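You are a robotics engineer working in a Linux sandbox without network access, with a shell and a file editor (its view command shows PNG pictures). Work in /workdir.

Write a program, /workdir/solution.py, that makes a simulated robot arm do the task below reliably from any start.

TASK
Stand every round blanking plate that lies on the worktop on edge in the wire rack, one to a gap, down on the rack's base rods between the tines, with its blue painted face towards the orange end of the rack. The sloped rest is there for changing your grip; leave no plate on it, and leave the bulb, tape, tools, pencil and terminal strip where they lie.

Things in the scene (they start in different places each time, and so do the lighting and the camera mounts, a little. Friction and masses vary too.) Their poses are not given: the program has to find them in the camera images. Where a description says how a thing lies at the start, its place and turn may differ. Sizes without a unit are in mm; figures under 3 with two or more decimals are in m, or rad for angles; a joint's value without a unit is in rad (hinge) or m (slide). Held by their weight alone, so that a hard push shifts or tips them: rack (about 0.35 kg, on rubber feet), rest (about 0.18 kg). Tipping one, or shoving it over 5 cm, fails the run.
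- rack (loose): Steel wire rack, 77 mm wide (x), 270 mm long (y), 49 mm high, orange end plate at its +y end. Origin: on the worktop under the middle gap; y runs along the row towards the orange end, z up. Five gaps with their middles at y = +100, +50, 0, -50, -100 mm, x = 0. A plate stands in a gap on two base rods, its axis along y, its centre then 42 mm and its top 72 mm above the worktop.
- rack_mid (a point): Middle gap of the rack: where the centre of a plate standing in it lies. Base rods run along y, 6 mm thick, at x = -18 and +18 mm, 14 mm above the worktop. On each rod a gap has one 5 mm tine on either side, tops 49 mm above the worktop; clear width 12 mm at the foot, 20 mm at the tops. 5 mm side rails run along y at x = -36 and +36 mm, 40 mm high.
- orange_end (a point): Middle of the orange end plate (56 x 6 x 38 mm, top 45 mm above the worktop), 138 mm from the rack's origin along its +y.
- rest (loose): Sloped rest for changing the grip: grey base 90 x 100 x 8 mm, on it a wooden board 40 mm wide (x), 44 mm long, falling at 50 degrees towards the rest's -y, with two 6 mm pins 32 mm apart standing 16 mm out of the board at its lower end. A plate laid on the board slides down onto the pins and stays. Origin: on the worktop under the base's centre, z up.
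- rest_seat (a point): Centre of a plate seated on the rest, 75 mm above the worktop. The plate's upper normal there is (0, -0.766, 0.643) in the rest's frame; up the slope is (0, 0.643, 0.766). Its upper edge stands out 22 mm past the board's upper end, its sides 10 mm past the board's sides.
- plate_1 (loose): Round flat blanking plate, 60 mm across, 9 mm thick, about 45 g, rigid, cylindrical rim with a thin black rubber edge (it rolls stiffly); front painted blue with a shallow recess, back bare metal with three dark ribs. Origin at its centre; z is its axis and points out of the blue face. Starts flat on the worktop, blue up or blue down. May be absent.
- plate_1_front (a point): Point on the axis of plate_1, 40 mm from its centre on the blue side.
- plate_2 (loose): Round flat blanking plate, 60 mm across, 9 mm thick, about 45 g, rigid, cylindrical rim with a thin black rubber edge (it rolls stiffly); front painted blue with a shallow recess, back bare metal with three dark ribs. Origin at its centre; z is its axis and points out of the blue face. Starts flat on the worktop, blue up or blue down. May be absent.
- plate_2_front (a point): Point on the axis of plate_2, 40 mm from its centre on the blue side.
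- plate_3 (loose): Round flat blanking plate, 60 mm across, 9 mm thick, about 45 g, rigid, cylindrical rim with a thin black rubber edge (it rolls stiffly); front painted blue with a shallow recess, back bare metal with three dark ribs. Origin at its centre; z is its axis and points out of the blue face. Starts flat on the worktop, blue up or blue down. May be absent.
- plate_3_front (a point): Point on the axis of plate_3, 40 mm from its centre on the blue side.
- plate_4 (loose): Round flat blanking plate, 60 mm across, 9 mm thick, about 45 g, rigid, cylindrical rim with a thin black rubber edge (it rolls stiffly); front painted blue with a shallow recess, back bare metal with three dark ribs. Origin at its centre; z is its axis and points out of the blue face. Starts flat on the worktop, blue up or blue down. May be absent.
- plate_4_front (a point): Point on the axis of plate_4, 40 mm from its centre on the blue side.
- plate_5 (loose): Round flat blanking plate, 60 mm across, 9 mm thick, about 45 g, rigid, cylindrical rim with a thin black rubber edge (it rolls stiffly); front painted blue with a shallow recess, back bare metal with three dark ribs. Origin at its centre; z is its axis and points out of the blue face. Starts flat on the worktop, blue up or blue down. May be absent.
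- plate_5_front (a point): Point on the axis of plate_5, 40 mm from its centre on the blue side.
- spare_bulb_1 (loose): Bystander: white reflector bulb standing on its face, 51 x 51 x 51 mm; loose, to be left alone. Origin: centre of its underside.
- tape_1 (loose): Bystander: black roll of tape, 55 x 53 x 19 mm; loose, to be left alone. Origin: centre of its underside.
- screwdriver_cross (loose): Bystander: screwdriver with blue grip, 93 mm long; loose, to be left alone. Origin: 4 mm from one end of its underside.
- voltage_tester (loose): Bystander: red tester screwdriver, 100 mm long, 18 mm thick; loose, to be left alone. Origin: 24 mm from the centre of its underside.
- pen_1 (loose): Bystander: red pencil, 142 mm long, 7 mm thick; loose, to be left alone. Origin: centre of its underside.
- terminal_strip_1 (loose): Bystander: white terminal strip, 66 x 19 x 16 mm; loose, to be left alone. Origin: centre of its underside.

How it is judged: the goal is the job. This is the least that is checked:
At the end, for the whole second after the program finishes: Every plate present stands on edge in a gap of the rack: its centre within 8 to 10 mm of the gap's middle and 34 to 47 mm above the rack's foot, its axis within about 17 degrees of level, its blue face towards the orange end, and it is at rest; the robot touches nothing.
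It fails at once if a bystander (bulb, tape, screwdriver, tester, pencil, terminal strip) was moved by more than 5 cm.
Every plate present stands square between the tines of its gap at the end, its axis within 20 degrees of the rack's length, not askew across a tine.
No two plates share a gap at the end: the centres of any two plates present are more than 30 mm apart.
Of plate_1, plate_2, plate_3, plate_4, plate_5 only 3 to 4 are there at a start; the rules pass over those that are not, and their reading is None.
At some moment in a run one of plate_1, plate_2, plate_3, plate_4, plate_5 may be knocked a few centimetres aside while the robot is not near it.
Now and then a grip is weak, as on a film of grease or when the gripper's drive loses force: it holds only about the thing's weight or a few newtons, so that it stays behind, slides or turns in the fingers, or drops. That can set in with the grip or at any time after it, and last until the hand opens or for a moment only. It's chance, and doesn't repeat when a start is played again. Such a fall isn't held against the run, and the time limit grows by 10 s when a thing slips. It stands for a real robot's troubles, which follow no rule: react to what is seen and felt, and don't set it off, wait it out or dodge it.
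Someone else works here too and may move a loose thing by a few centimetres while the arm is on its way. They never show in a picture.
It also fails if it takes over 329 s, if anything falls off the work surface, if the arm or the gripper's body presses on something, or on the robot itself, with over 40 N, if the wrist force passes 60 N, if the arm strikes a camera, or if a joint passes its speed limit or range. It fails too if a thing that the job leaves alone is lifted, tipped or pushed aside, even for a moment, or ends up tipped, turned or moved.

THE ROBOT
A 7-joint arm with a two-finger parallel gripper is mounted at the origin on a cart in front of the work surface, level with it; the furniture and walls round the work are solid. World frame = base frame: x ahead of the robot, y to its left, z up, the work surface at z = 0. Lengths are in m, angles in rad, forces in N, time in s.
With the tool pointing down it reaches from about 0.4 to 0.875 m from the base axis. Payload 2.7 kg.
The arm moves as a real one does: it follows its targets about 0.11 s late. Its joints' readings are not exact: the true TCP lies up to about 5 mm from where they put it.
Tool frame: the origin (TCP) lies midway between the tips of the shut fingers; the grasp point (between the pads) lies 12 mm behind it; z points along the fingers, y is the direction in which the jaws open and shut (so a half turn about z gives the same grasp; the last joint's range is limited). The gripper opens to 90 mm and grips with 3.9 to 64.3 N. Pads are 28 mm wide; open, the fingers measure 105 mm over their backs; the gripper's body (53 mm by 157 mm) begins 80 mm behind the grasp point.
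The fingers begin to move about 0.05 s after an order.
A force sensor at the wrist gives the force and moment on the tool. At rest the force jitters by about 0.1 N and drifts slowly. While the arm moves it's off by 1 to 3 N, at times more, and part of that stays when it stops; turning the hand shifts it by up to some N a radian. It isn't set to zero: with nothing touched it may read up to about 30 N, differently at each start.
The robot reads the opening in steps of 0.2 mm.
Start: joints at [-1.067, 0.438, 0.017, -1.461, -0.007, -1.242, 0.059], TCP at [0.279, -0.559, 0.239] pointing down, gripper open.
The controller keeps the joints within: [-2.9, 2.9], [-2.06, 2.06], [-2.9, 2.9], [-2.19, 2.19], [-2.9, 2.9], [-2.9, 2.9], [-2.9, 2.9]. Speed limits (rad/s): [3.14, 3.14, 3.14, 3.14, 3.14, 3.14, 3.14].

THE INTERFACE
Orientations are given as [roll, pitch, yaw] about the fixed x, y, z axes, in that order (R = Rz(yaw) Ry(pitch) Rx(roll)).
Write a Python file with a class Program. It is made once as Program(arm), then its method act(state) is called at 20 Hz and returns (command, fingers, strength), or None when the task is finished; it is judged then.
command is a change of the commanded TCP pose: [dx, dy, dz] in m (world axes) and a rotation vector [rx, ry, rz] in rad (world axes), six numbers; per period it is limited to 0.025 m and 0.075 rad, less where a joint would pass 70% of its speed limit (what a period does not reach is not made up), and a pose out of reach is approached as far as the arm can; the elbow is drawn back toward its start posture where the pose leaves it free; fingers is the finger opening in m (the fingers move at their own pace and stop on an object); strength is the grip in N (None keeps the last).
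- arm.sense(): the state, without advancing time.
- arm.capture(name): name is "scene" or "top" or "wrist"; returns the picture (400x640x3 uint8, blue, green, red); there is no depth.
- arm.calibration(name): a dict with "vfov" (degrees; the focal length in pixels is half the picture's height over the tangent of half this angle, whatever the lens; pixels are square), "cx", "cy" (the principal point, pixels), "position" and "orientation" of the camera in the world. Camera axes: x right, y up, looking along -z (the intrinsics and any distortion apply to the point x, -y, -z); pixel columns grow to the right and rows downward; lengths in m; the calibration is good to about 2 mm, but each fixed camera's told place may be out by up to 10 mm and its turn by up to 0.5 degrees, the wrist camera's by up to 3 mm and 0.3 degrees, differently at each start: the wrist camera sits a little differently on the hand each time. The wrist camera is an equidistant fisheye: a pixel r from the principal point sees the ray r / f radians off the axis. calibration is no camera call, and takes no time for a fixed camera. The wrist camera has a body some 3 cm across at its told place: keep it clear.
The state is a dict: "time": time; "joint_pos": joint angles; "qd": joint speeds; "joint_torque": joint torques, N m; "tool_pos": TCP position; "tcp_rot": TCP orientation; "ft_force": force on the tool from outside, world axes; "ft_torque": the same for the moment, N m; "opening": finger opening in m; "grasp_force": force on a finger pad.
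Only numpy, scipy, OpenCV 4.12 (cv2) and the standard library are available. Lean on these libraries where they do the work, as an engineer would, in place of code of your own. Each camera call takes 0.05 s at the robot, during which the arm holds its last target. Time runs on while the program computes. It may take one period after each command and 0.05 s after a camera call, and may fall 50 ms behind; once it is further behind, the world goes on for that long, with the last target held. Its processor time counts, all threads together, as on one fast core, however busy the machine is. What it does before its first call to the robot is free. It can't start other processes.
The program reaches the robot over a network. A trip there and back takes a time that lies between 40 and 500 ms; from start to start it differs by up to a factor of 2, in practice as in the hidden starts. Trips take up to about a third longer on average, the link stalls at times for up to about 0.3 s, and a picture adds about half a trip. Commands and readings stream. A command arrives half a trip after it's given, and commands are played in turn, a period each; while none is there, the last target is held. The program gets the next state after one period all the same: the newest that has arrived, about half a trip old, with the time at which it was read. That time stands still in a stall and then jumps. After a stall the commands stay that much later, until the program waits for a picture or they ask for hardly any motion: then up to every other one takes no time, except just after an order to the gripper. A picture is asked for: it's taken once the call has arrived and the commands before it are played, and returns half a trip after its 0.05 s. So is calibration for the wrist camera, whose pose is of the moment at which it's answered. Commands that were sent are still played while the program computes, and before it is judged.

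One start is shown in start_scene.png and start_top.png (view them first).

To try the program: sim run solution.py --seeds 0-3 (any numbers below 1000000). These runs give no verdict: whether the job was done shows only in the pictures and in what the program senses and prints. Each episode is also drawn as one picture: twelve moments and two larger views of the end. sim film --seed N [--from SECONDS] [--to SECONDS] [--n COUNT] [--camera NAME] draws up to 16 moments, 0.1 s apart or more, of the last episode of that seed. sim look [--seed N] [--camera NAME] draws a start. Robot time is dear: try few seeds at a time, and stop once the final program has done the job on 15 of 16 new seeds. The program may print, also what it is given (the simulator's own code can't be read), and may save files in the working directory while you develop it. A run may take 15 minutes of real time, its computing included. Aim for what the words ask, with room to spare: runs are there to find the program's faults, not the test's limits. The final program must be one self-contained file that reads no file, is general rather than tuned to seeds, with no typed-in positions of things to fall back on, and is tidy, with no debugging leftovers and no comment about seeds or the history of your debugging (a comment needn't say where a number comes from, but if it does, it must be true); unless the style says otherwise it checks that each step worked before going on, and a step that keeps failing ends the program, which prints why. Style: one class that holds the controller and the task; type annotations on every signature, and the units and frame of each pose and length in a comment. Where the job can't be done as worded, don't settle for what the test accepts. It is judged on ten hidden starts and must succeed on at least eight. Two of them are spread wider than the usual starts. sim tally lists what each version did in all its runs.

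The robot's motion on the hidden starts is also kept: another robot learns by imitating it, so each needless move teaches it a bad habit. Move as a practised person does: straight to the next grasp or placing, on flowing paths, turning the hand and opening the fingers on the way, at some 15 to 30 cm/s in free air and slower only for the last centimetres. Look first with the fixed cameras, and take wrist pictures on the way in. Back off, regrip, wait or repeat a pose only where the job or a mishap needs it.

View /workdir/start_scene.png

View /workdir/start_top.png

```bash
cd /workdir; ls -la; sim --help; sim run --help; sim look --help; sim film --help; nproc; python3 -V
```

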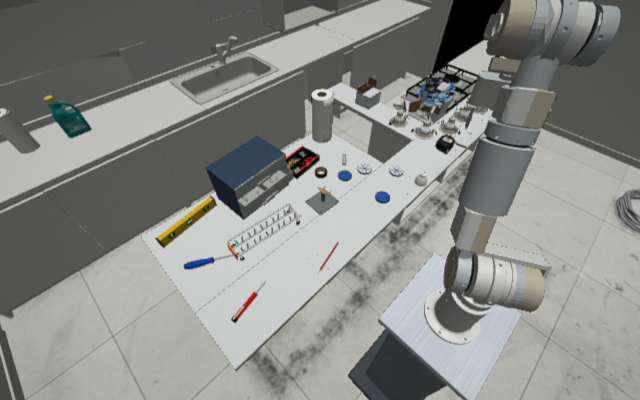

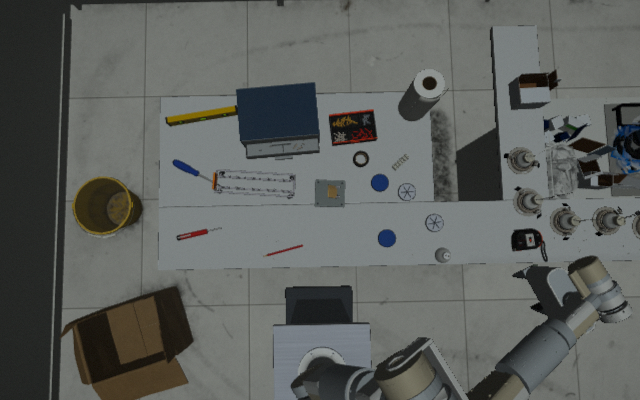

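```text
total 728
drwxr-xr-x  3 agent agent   4096 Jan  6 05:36 .
drwxr-xr-x 23 root  root    4096 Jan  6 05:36 ..
drwxr-xr-x  2 agent agent   4096 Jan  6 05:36 pics
-rw-r--r--  1 agent agent 366787 Jan  1  1970 start_scene.png
-rw-r--r--  1 agent agent 361468 Jan  1  1970 start_top.png
usage: sim [-h] {run,look,film,tally} ...

positional arguments:
  {run,look,film,tally}

options:
  -h, --help            show this help message and exit
usage: sim run [-h] [--seeds SEEDS] [--film] program

positional arguments:
  program

options:
  -h, --help     show this help message and exit
  --seeds SEEDS
  --film
usage: sim look [-h] [--seed SEED] [--camera CAMERA]

options:
  -h, --help       show this help message and exit
  --seed SEED
  --camera CAMERA
usage: sim film [-h] [--seed SEED] [--from START] [--to STOP] [--n N]
                [--camera CAMERA]

options:
  -h, --help       show this help message and exit
  --seed SEED
  --from START
  --to STOP
  --n N
  --camera CAMERA
4
Python 3.13.15
```

```bash
cd /workdir; for s in 0 1 2 3 4 5 6 7; do sim look --seed $s --camera top; done; sim look --seed 0 --camera wrist; sim look --seed 0; ls pics; sim tally
```

```text
picture: /workdir/pics/look_1.png
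picture: /workdir/pics/look_2.png
picture: /workdir/pics/look_3.png
picture: /workdir/pics/look_4.png
picture: /workdir/pics/look_5.png
picture: /workdir/pics/look_6.png
picture: /workdir/pics/look_7.png
picture: /workdir/pics/look_8.png
picture: /workdir/pics/look_9.png
picture: /workdir/pics/look_10.png
look_1.png
look_10.png
look_2.png
look_3.png
look_4.png
look_5.png
look_6.png
look_7.png
look_8.png
look_9.png
no runs yet
```

```bash
cd /workdir; python3 -c "
import cv2,numpy as np
ims=[cv2.imread(f'pics/look_{i}.png') for i in range(1,11)]
print([i.shape for i in ims])
c=[cv2.resize(i[60:300,130:530],None,fx=2,fy=2,interpolation=cv2.INTER_CUBIC) for i in ims[:8]]
cv2.imwrite('m.png',np.vstack([np.hstack(c[i:i+2]) for i in range(0,8,2)]))
"
```

View /workdir/m.png

View /workdir/pics/look_9.png

```text
[(400, 640, 3), (400, 640, 3), (400, 640, 3), (400, 640, 3), (400, 640, 3), (400, 640, 3), (400, 640, 3), (400, 640, 3), (400, 640, 3), (400, 640, 3)]
```

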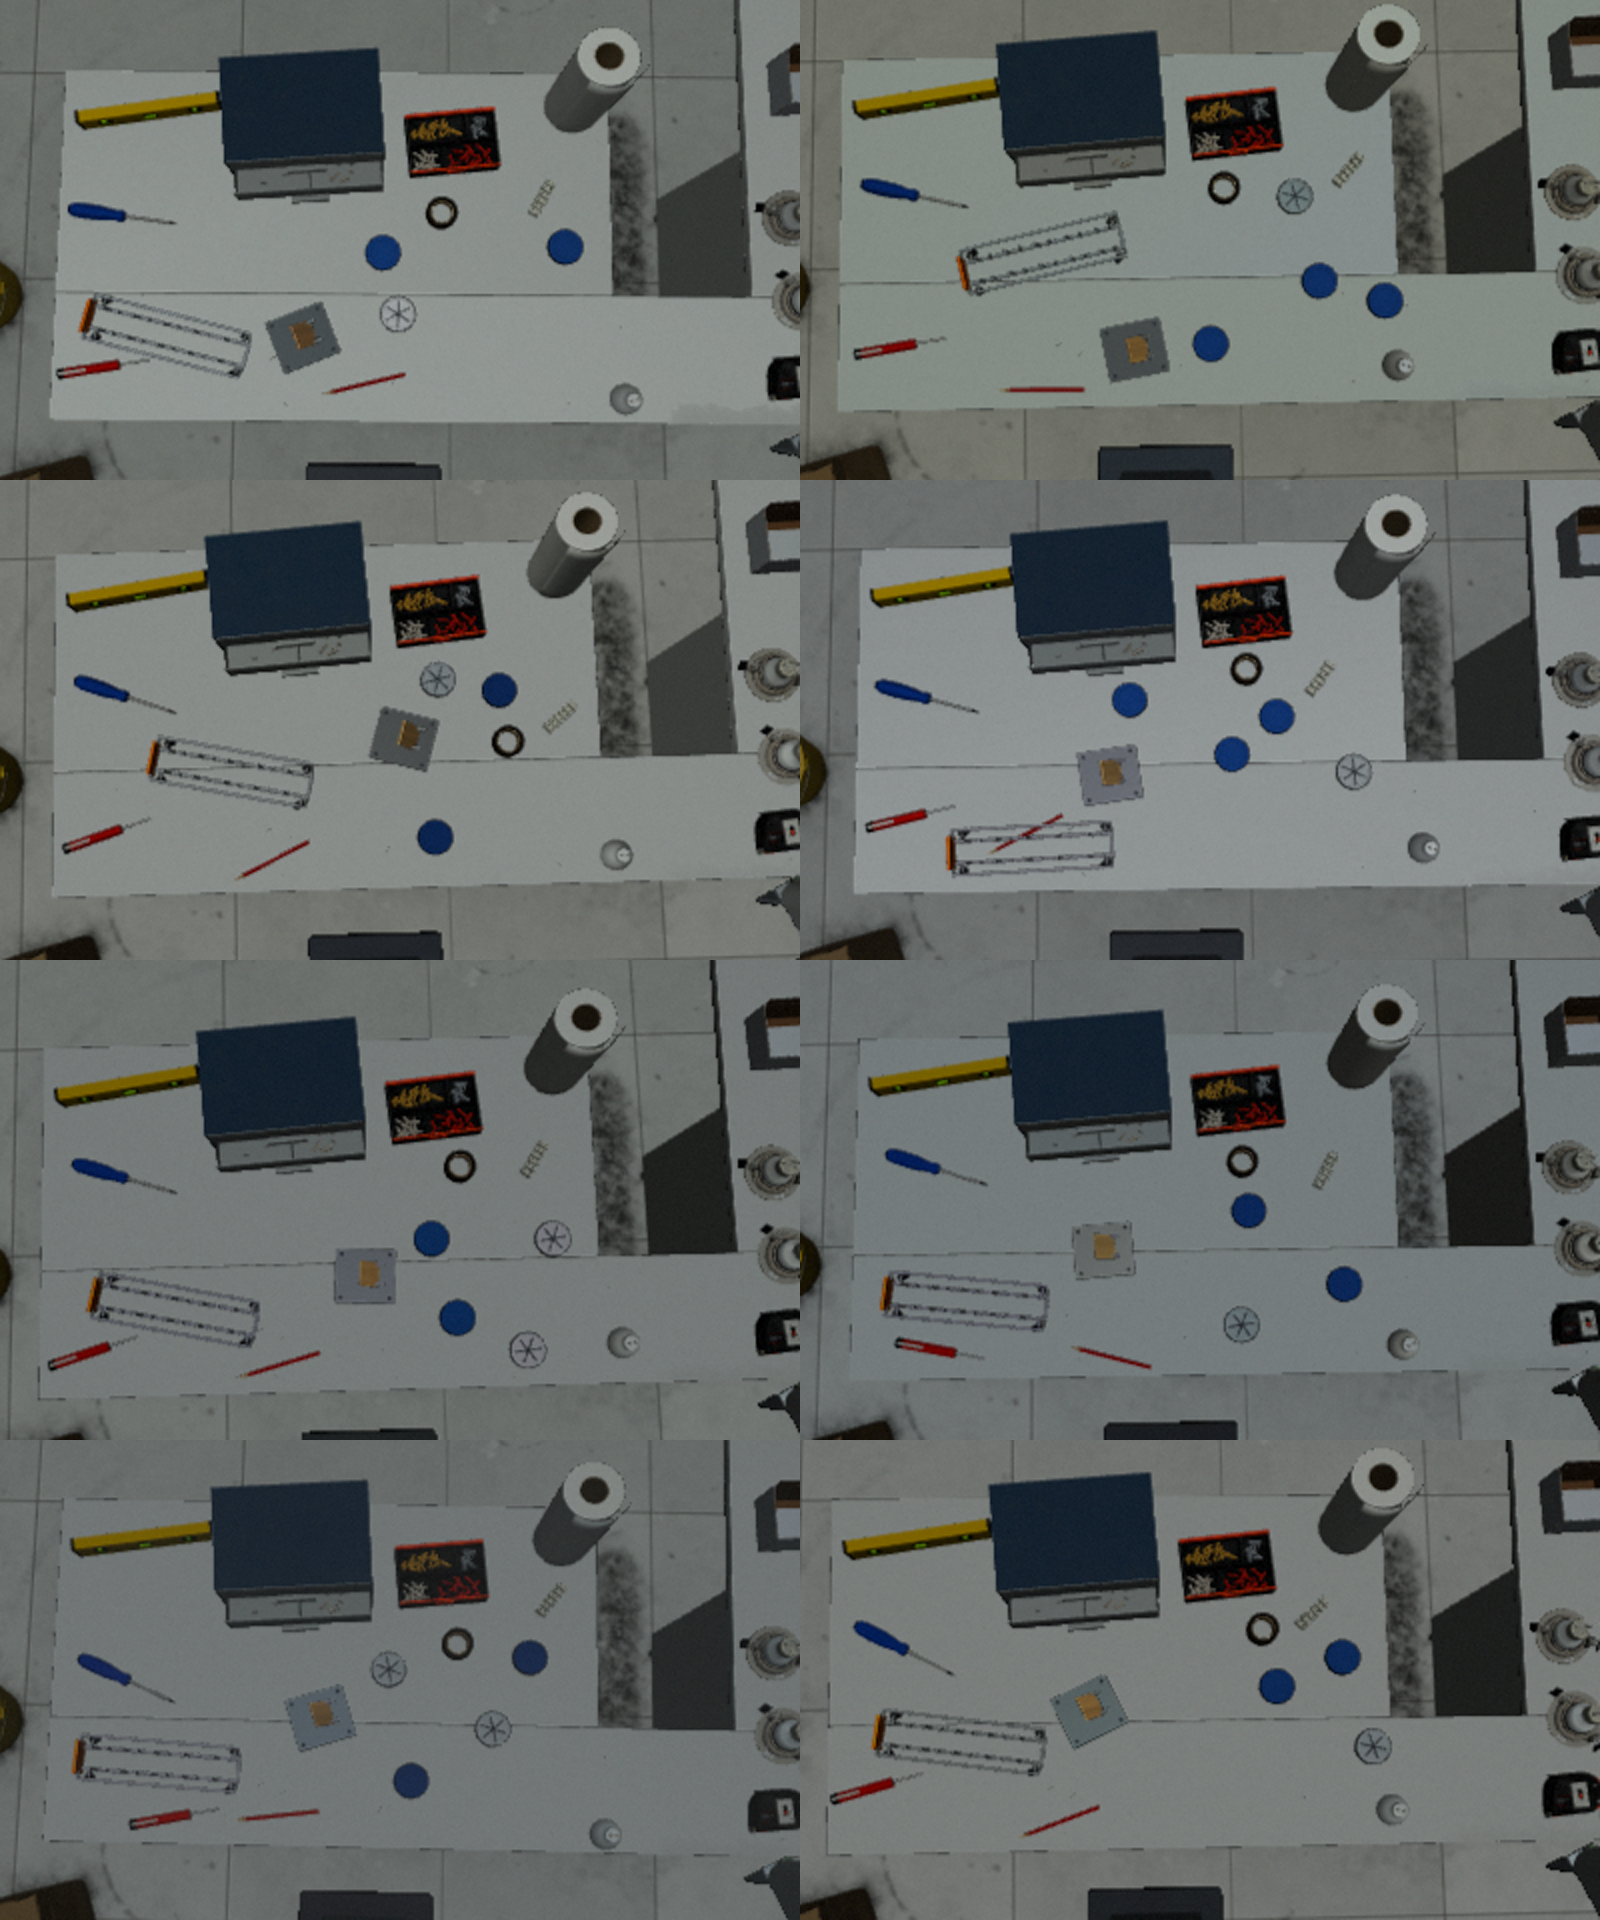

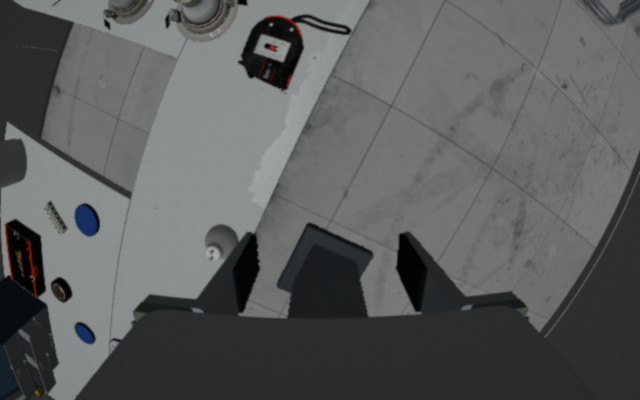

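```bash
cd /workdir; mkdir -p dev data; cat > dev/probe0.py <<'E'
import numpy as np, pickle, os, glob
class Program:
    def __init__(s, arm): s.arm=arm
    def act(s, st):
        d={'st':st}
        for n in ('top','scene','wrist'):
            d[n]=s.arm.capture(n); d[n+'_cal']=s.arm.calibration(n); print(n,d[n+'_cal'],s.arm.sense()['time'])
        print(st)
        k=len(glob.glob('/workdir/data/start_*.pkl'))
        pickle.dump(d,open(f'/workdir/data/start_{k}.pkl','wb'))
        return None
E
sim run dev/probe0.py --seeds 0-1; ls data
```

```text
seed 0: ran (1.82 s)
  peaks (forces smoothed over 0.04 s; joint_speed as a share of its limit): {'wrist_N': 0.02, 'joint_speed': 0.0}
  printed:
    top {'vfov': 51.9155138849068, 'cx': 313.29333930171725, 'cy': 199.77195650514565, 'position': array([0.43330356, 0.02198369, 1.36529027]), 'orientation': array([ 1.04282009e-01, -1.47942950e-03, -1.57097699e+00])} 0.1167
    scene {'vfov': 67.6822017709066, 'cx': 319.5853507458069, 'cy': 195.11243440075214, 'position': array([0.04757566, 0.47961028, 0.90595447]), 'orientation': array([ 0.6804008 ,  0.01794921, -2.38440968])} 0.2667
    wrist {'vfov': 65.70646984690485, 'cx': 322.6799438983485, 'cy': 201.39962259693488, 'position': array([ 0.31876578, -0.63283821,  0.41797318]), 'orientation': array([-2.81609446e-01,  1.41271230e-03, -2.67820961e+00])} 0.4833
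    {'time': 0.0, 'joint_pos': array([-1.06690728,  0.43928738,  0.01657336, -1.46224379, -0.00727325,
           -1.24181536,  0.05851325]), 'qd': array([-0.00238244, -0.00094072, -0.00187979,  0.00026216,  0.00090474,
            0.00264387,  0.00044921]), 'joint_torque': array([-8.63774569e-03, -2.85736341e+01, -1.04641640e+00,  1.53439588e+01,
           -5.42645554e-01, -1.02499205e-02,  8.47256920e-03]), 'tool_pos': array([ 0.27887795, -0.5588705 ,  0.23760958]), 'tcp_rot': array([-3.14152283e+00,  1.69948838e-03, -1.10805875e+00]), 'ft_force': array([  4.34801586,   8.32478053, -13.94195886]), 'ft_torque': array([ 0.25615759, -0.01801873,  0.06706667]), 'grasp_force': 0.0, 'opening': 0.089505}
seed 1: ran (1.69 s)
  peaks (forces smoothed over 0.04 s; joint_speed as a share of its limit): {'wrist_N': 0.02, 'joint_speed': 0.0}
  printed:
    top {'vfov': 51.9155138849068, 'cx': 313.29333930171725, 'cy': 199.77195650514565, 'position': array([0.42813268, 0.01280304, 1.35763053]), 'orientation': array([ 0.08008189, -0.00240543, -1.58991197])} 0.1
    scene {'vfov': 67.6822017709066, 'cx': 319.5853507458069, 'cy': 195.11243440075214, 'position': array([0.06547722, 0.4991635 , 0.90479277]), 'orientation': array([ 0.68701658,  0.00616854, -2.32543262])} 0.2167
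    wrist {'vfov': 65.70646984690485, 'cx': 322.6799438983485, 'cy': 201.39962259693488, 'position': array([ 0.31876341, -0.63283911,  0.41797386]), 'orientation': array([-2.81609495e-01,  1.41282934e-03, -2.67820997e+00])} 0.375
    {'time': 0.0, 'joint_pos': array([-1.06689874,  0.43929521,  0.01656146, -1.46225229, -0.00727084,
           -1.24179278,  0.05849637]), 'qd': array([-0.00205689, -0.00011393,  0.00236771,  0.00218813,  0.0011842 ,
            0.00095398,  0.00108703]), 'joint_torque': array([-7.40138759e-03, -2.85644344e+01, -1.04199378e+00,  1.53549099e+01,
           -5.34450597e-01, -6.71659948e-03,  8.32852698e-03]), 'tool_pos': array([ 0.27887855, -0.55887295,  0.23760158]), 'tcp_rot': array([-3.14152506e+00,  1.69317010e-03, -1.10804484e+00]), 'ft_force': array([ 1.2308276 , -7.95914731, -3.59574026]), 'ft_torque': array([ 0.02178829, -0.00487715,  0.00030317]), 'grasp_force': 0.0, 'opening': 0.089505}
2 run
start_0.pkl
start_1.pkl
```

```bash
cd /workdir; cat > dev/common.py <<'E'
import numpy as np, pickle, cv2
from scipy.spatial.transform import Rotation as Rot
def E(r): return Rot.from_euler('xyz',r).as_matrix()
def backproj(cal,uv,z=0):
    f=200/np.tan(np.radians(cal['vfov']/2)); d=E(cal['orientation'])@np.array([(uv[0]-cal['cx'])/f,-(uv[1]-cal['cy'])/f,-1]); p=cal['position']
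    return p+d*(z-p[2])/d[2]
E
python3 -c "
import sys; sys.path.insert(0,'dev')
from common import *
np.set_printoptions(precision=4,suppress=True)
d=pickle.load(open('data/start_0.pkl','rb'));st=d['st'];c=d['wrist_cal']
R=E(st['tcp_rot']);print(R.T@(c['position']-st['tool_pos']));print(R.T@E(c['orientation']));print(R)
for n,(x,y),z in [('p',(383,252),.009),('p',(565,246),.009),('p',(398,314),.009),('rest',(303,338),.008),('rack',(168,337),.03),('orange',(87,315),.04),('box',(235,198),0),('box',(384,190),0),('boxtop',(223,162),0.15),('roll',(575,105),0),('bulb',(626,399),0),('corner',(50,418),0),('corner',(610,290),0)]:
  print(n,backproj(d['top_cal'],(130+x/2,60+y/2),z))
"
```

```text
[ 0.0837 -0.0027 -0.1805]
[[ 0.0006  0.9611  0.2763]
 [ 1.     -0.001   0.0011]
 [ 0.0013  0.2763 -0.9611]]
[[ 0.4464 -0.8948 -0.0007]
 [-0.8948 -0.4464  0.0016]
 [-0.0017 -0.0001 -1.    ]]
p [ 0.6214 -0.0074  0.009 ]
p [ 0.6315 -0.3109  0.009 ]
p [ 0.518  -0.0319  0.009 ]
rest [0.4785 0.1248 0.008 ]
rack [0.4794 0.342  0.03  ]
orange [0.5145 0.4712 0.04  ]
box [0.7146 0.242  0.    ]
box [ 0.7284 -0.0095  0.    ]
boxtop [0.7389 0.2369 0.15  ]
roll [ 0.8762 -0.3364  0.    ]
bulb [ 0.3784 -0.4071  0.    ]
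corner [0.3478 0.5394 0.    ]
corner [ 0.5586 -0.3864  0.    ]
```

```bash
cd /workdir; cat > dev/pb.py <<'E'
import numpy as np, pickle
from scipy.spatial.transform import Rotation as Rot
def E(r): return Rot.from_euler('xyz',r).as_matrix()
def Rz(a): return E([0,0,a])
def Rx(a): return E([a,0,0])
def down(deg): return E([np.pi,0,np.radians(deg)])
class Base:
    def __init__(s, arm):
        s.arm=arm; s.g=None; s.log=[]; s.pics=[]; s.f=0.09; s.n=20
    def act(s, st):
        s.st=st
        if s.g is None:
            s.p=st['tool_pos'].copy(); s.R=E(st['tcp_rot']); s.g=s.run()
        c=next(s.g,None)
        if c is None:
            pickle.dump({'log':s.log,'pics':s.pics},open('/workdir/data/'+s.name+'.pkl','wb')); return None
        s.log.append((dict(st),s.p.copy(),s.R.copy(),s.f))
        return c,s.f,s.n
    def step(s,p,R):
        c=np.r_[p-s.p,Rot.from_matrix(R@s.R.T).as_rotvec()]; s.p=np.array(p,float); s.R=R; return c
    def wait(s,n):
        for _ in range(n): yield np.zeros(6)
    def go(s,p,R,v=0.2,w=0.7):
        p=np.array(p,float);p0=s.p.copy();R0=s.R.copy();r=Rot.from_matrix(R@R0.T).as_rotvec()
        n=int(max(np.linalg.norm(p-p0)/v,np.linalg.norm(r)/w,0.4)*20*1.2)
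        for i in range(1,n+1):
            u=.5-.5*np.cos(np.pi*i/n); yield s.step(p0+u*(p-p0),Rot.from_rotvec(u*r).as_matrix()@R0)
    def pic(s,tag,w=5,cam='wrist'):
        yield from s.wait(w)
        im=s.arm.capture(cam); st=s.arm.sense(); s.pics.append(dict(tag=tag,im=im,st=st,cal=s.arm.calibration(cam),p=s.p.copy(),R=s.R.copy()))
        print(tag,round(st['time'],2),np.round(st['joint_pos'],2),np.round((st['tool_pos']-s.p)*1e3,1),np.round(Rot.from_matrix(E(st['tcp_rot'])@s.R.T).as_rotvec(),3),round(st['opening'],4))
E
cat dev/pb.py > dev/probe1.py; cat >> dev/probe1.py <<'E'
class Program(Base):
    name='p1'
    def run(s):
        yield from s.go([0.6315,-0.3109,0.08],down(-45))
        yield from s.pic('pl_-45')
        yield from s.go([0.6315,-0.3109,0.08],down(60))
        yield from s.pic('pl_60')
        yield from s.go([0.6315,-0.3109,0.03],down(60))
        yield from s.pic('pl_60low')
        yield from s.go([0.55,-0.2,0.08],down(60))
        for o in (0.06,0.03,0.009,0):
            s.f=o; yield from s.pic(f'open{o}',16)
        yield from s.go([0.55,-0.2,0.015],down(60))
        yield from s.wait(6)
        f0=s.st['ft_force'][2]
        for i in range(120):
            yield s.step(s.p+[0,0,-0.00025],s.R)
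            if s.st['ft_force'][2]-f0>15: break
        yield from s.pic('touch')
        s.f=0.09
        yield from s.go([0.55,-0.18,0.06],down(60))
        yield from s.go([0.518,-0.0319,0.07],down(90))
        yield from s.pic('pl3')
        rest=np.array([0.4785,0.1248,0.075]); A=Rz(np.radians(22))
        yield from s.go(rest+A@[0,-0.05,0.08],A@down(90))
        yield from s.pic('rest_up')
        yield from s.go(rest+A@[0,-0.04,0.06],A@Rx(np.radians(50))@down(90))
        yield from s.pic('rest_lay')
        s.f=0.03
        yield from s.go(rest+A@[0,0.045,0.07],A@Rx(np.radians(-40))@down(0))
        yield from s.pic('rest_regrasp')
        yield from s.go([0.4794,0.342,0.13],down(-14))
        yield from s.pic('rack0')
        yield from s.go([0.4794,0.342,0.13],down(80))
        yield from s.pic('rack80')
        yield from s.go([0.4794,0.342,0.13],down(166))
        yield from s.pic('rack166')
        yield from s.go([0.55,0.2,0.16],down(180))
        yield from s.pic('lim160')
        yield from s.go([0.55,0.2,0.16],down(195),w=0.3)
        yield from s.pic('lim175')
        yield from s.go([0.55,0.2,0.16],down(210),w=0.3)
        yield from s.pic('lim190',15)
        yield from s.pic('top',0,'top')
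E
sim run dev/probe1.py --seeds 0
```

```text
seed 0: ran (41.81 s)
  peaks (forces smoothed over 0.04 s; joint_speed as a share of its limit): {'wrist_N': 22.81, 'joint_speed': 0.69}
  printed:
    pl_-45 3.12 [-0.48  0.7   0.12 -1.41 -0.09 -1.03  0.44] [1.5 0.5 1.1] [-0.003 -0.003  0.003] 0.0895
    pl_60 6.7 [-0.6   0.69  0.29 -1.45 -0.21 -1.04 -1.31] [-1.5  0.3 -0.5] [0.003 0.003 0.   ] 0.0895
    pl_60low 7.62 [-0.55  0.75  0.22 -1.47 -0.18 -0.95 -1.33] [-0.9  0.1  0.5] [0.002 0.001 0.   ] 0.0895
    open0.06 9.56 [-0.37  0.51  0.1  -1.76 -0.06 -0.87 -1.29] [-0.2 -0.4  1.5] [ 0.001 -0.002 -0.   ] 0.0601
    open0.03 10.58 [-0.35  0.52  0.07 -1.75 -0.04 -0.87 -1.3 ] [ 0.4 -0.5  1. ] [ 0.001 -0.002 -0.   ] 0.03
    open0.009 11.6 [-0.33  0.52  0.05 -1.75 -0.03 -0.87 -1.32] [ 0.2 -0.4  0.9] [ 0.001 -0.001 -0.   ] 0.009
    open0 12.62 [-0.32  0.52  0.03 -1.74 -0.02 -0.88 -1.33] [-0.  -0.4  0.9] [ 0.002 -0.    -0.   ] 0.0004
    touch 17.66 [-0.28  0.64 -0.02 -1.78  0.02 -0.72 -1.35] [-0.2 -0.3  3.7] [ 0.001 -0.001  0.   ] 0.0004
    pl3 19.48 [-0.06  0.43  0.08 -1.94 -0.04 -0.78 -1.53] [0.3 1.8 1.2] [ 0.001 -0.     0.009] 0.0895
    rest_up 20.76 [ 0.12  0.28  0.13 -1.91 -0.04 -0.96 -1.7 ] [0.3 1.3 2. ] [ 0.001 -0.002  0.006] 0.0895
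    rest_lay 22.69 [-0.38  0.62  0.24 -1.69  0.6  -1.39 -2.38] [ 0.2 -0.3  1.2] [ 0.001 -0.     0.   ] 0.0895
    rest_regrasp 26.72 [ 1.13  0.52 -0.43 -1.94 -0.5  -0.99  0.63] [-0.5 -3.6 -0.3] [0.044 0.013 0.055] 0.03
    rack0 28.91 [ 0.8   0.47 -0.17 -1.71  0.1  -0.91  0.79] [ 1.3 -1.3  1. ] [ 0.039 -0.049  0.039] 0.03
    rack80 32.36 [ 0.52  0.45  0.16 -1.71 -0.01 -0.98 -0.77] [ 0.9 -4.2 -0.2] [0.046 0.036 0.043] 0.03
    rack166 35.38 [ 0.5   0.47  0.24 -1.69 -0.12 -1.06 -2.17] [ 1.1 -4.5 -0.1] [-0.036  0.047  0.043] 0.03
    lim160 36.81 [ 0.3   0.44  0.16 -1.66 -0.1  -1.1  -2.69] [ 0.  -2.9 -1.6] [-0.045  0.041  0.043] 0.03
    lim175 38.28 [ 0.18  0.42  0.32 -1.7  -0.18 -1.1  -2.88] [ 0.8 -4.3  0. ] [-0.053  0.027  0.04 ] 0.03
    lim190 40.26 [-0.25  0.43  0.9  -1.81 -0.42 -1.14 -2.89] [ 0.5 -3.7 -0.3] [-0.058  0.012  0.041] 0.03
    top 40.48 [-0.25  0.43  0.9  -1.81 -0.42 -1.14 -2.89] [ 0.4 -3.2 -0.2] [-0.058  0.012  0.042] 0.03
seed 0 drawn, picture: /workdir/pics/film_3_0.png
1 run
```

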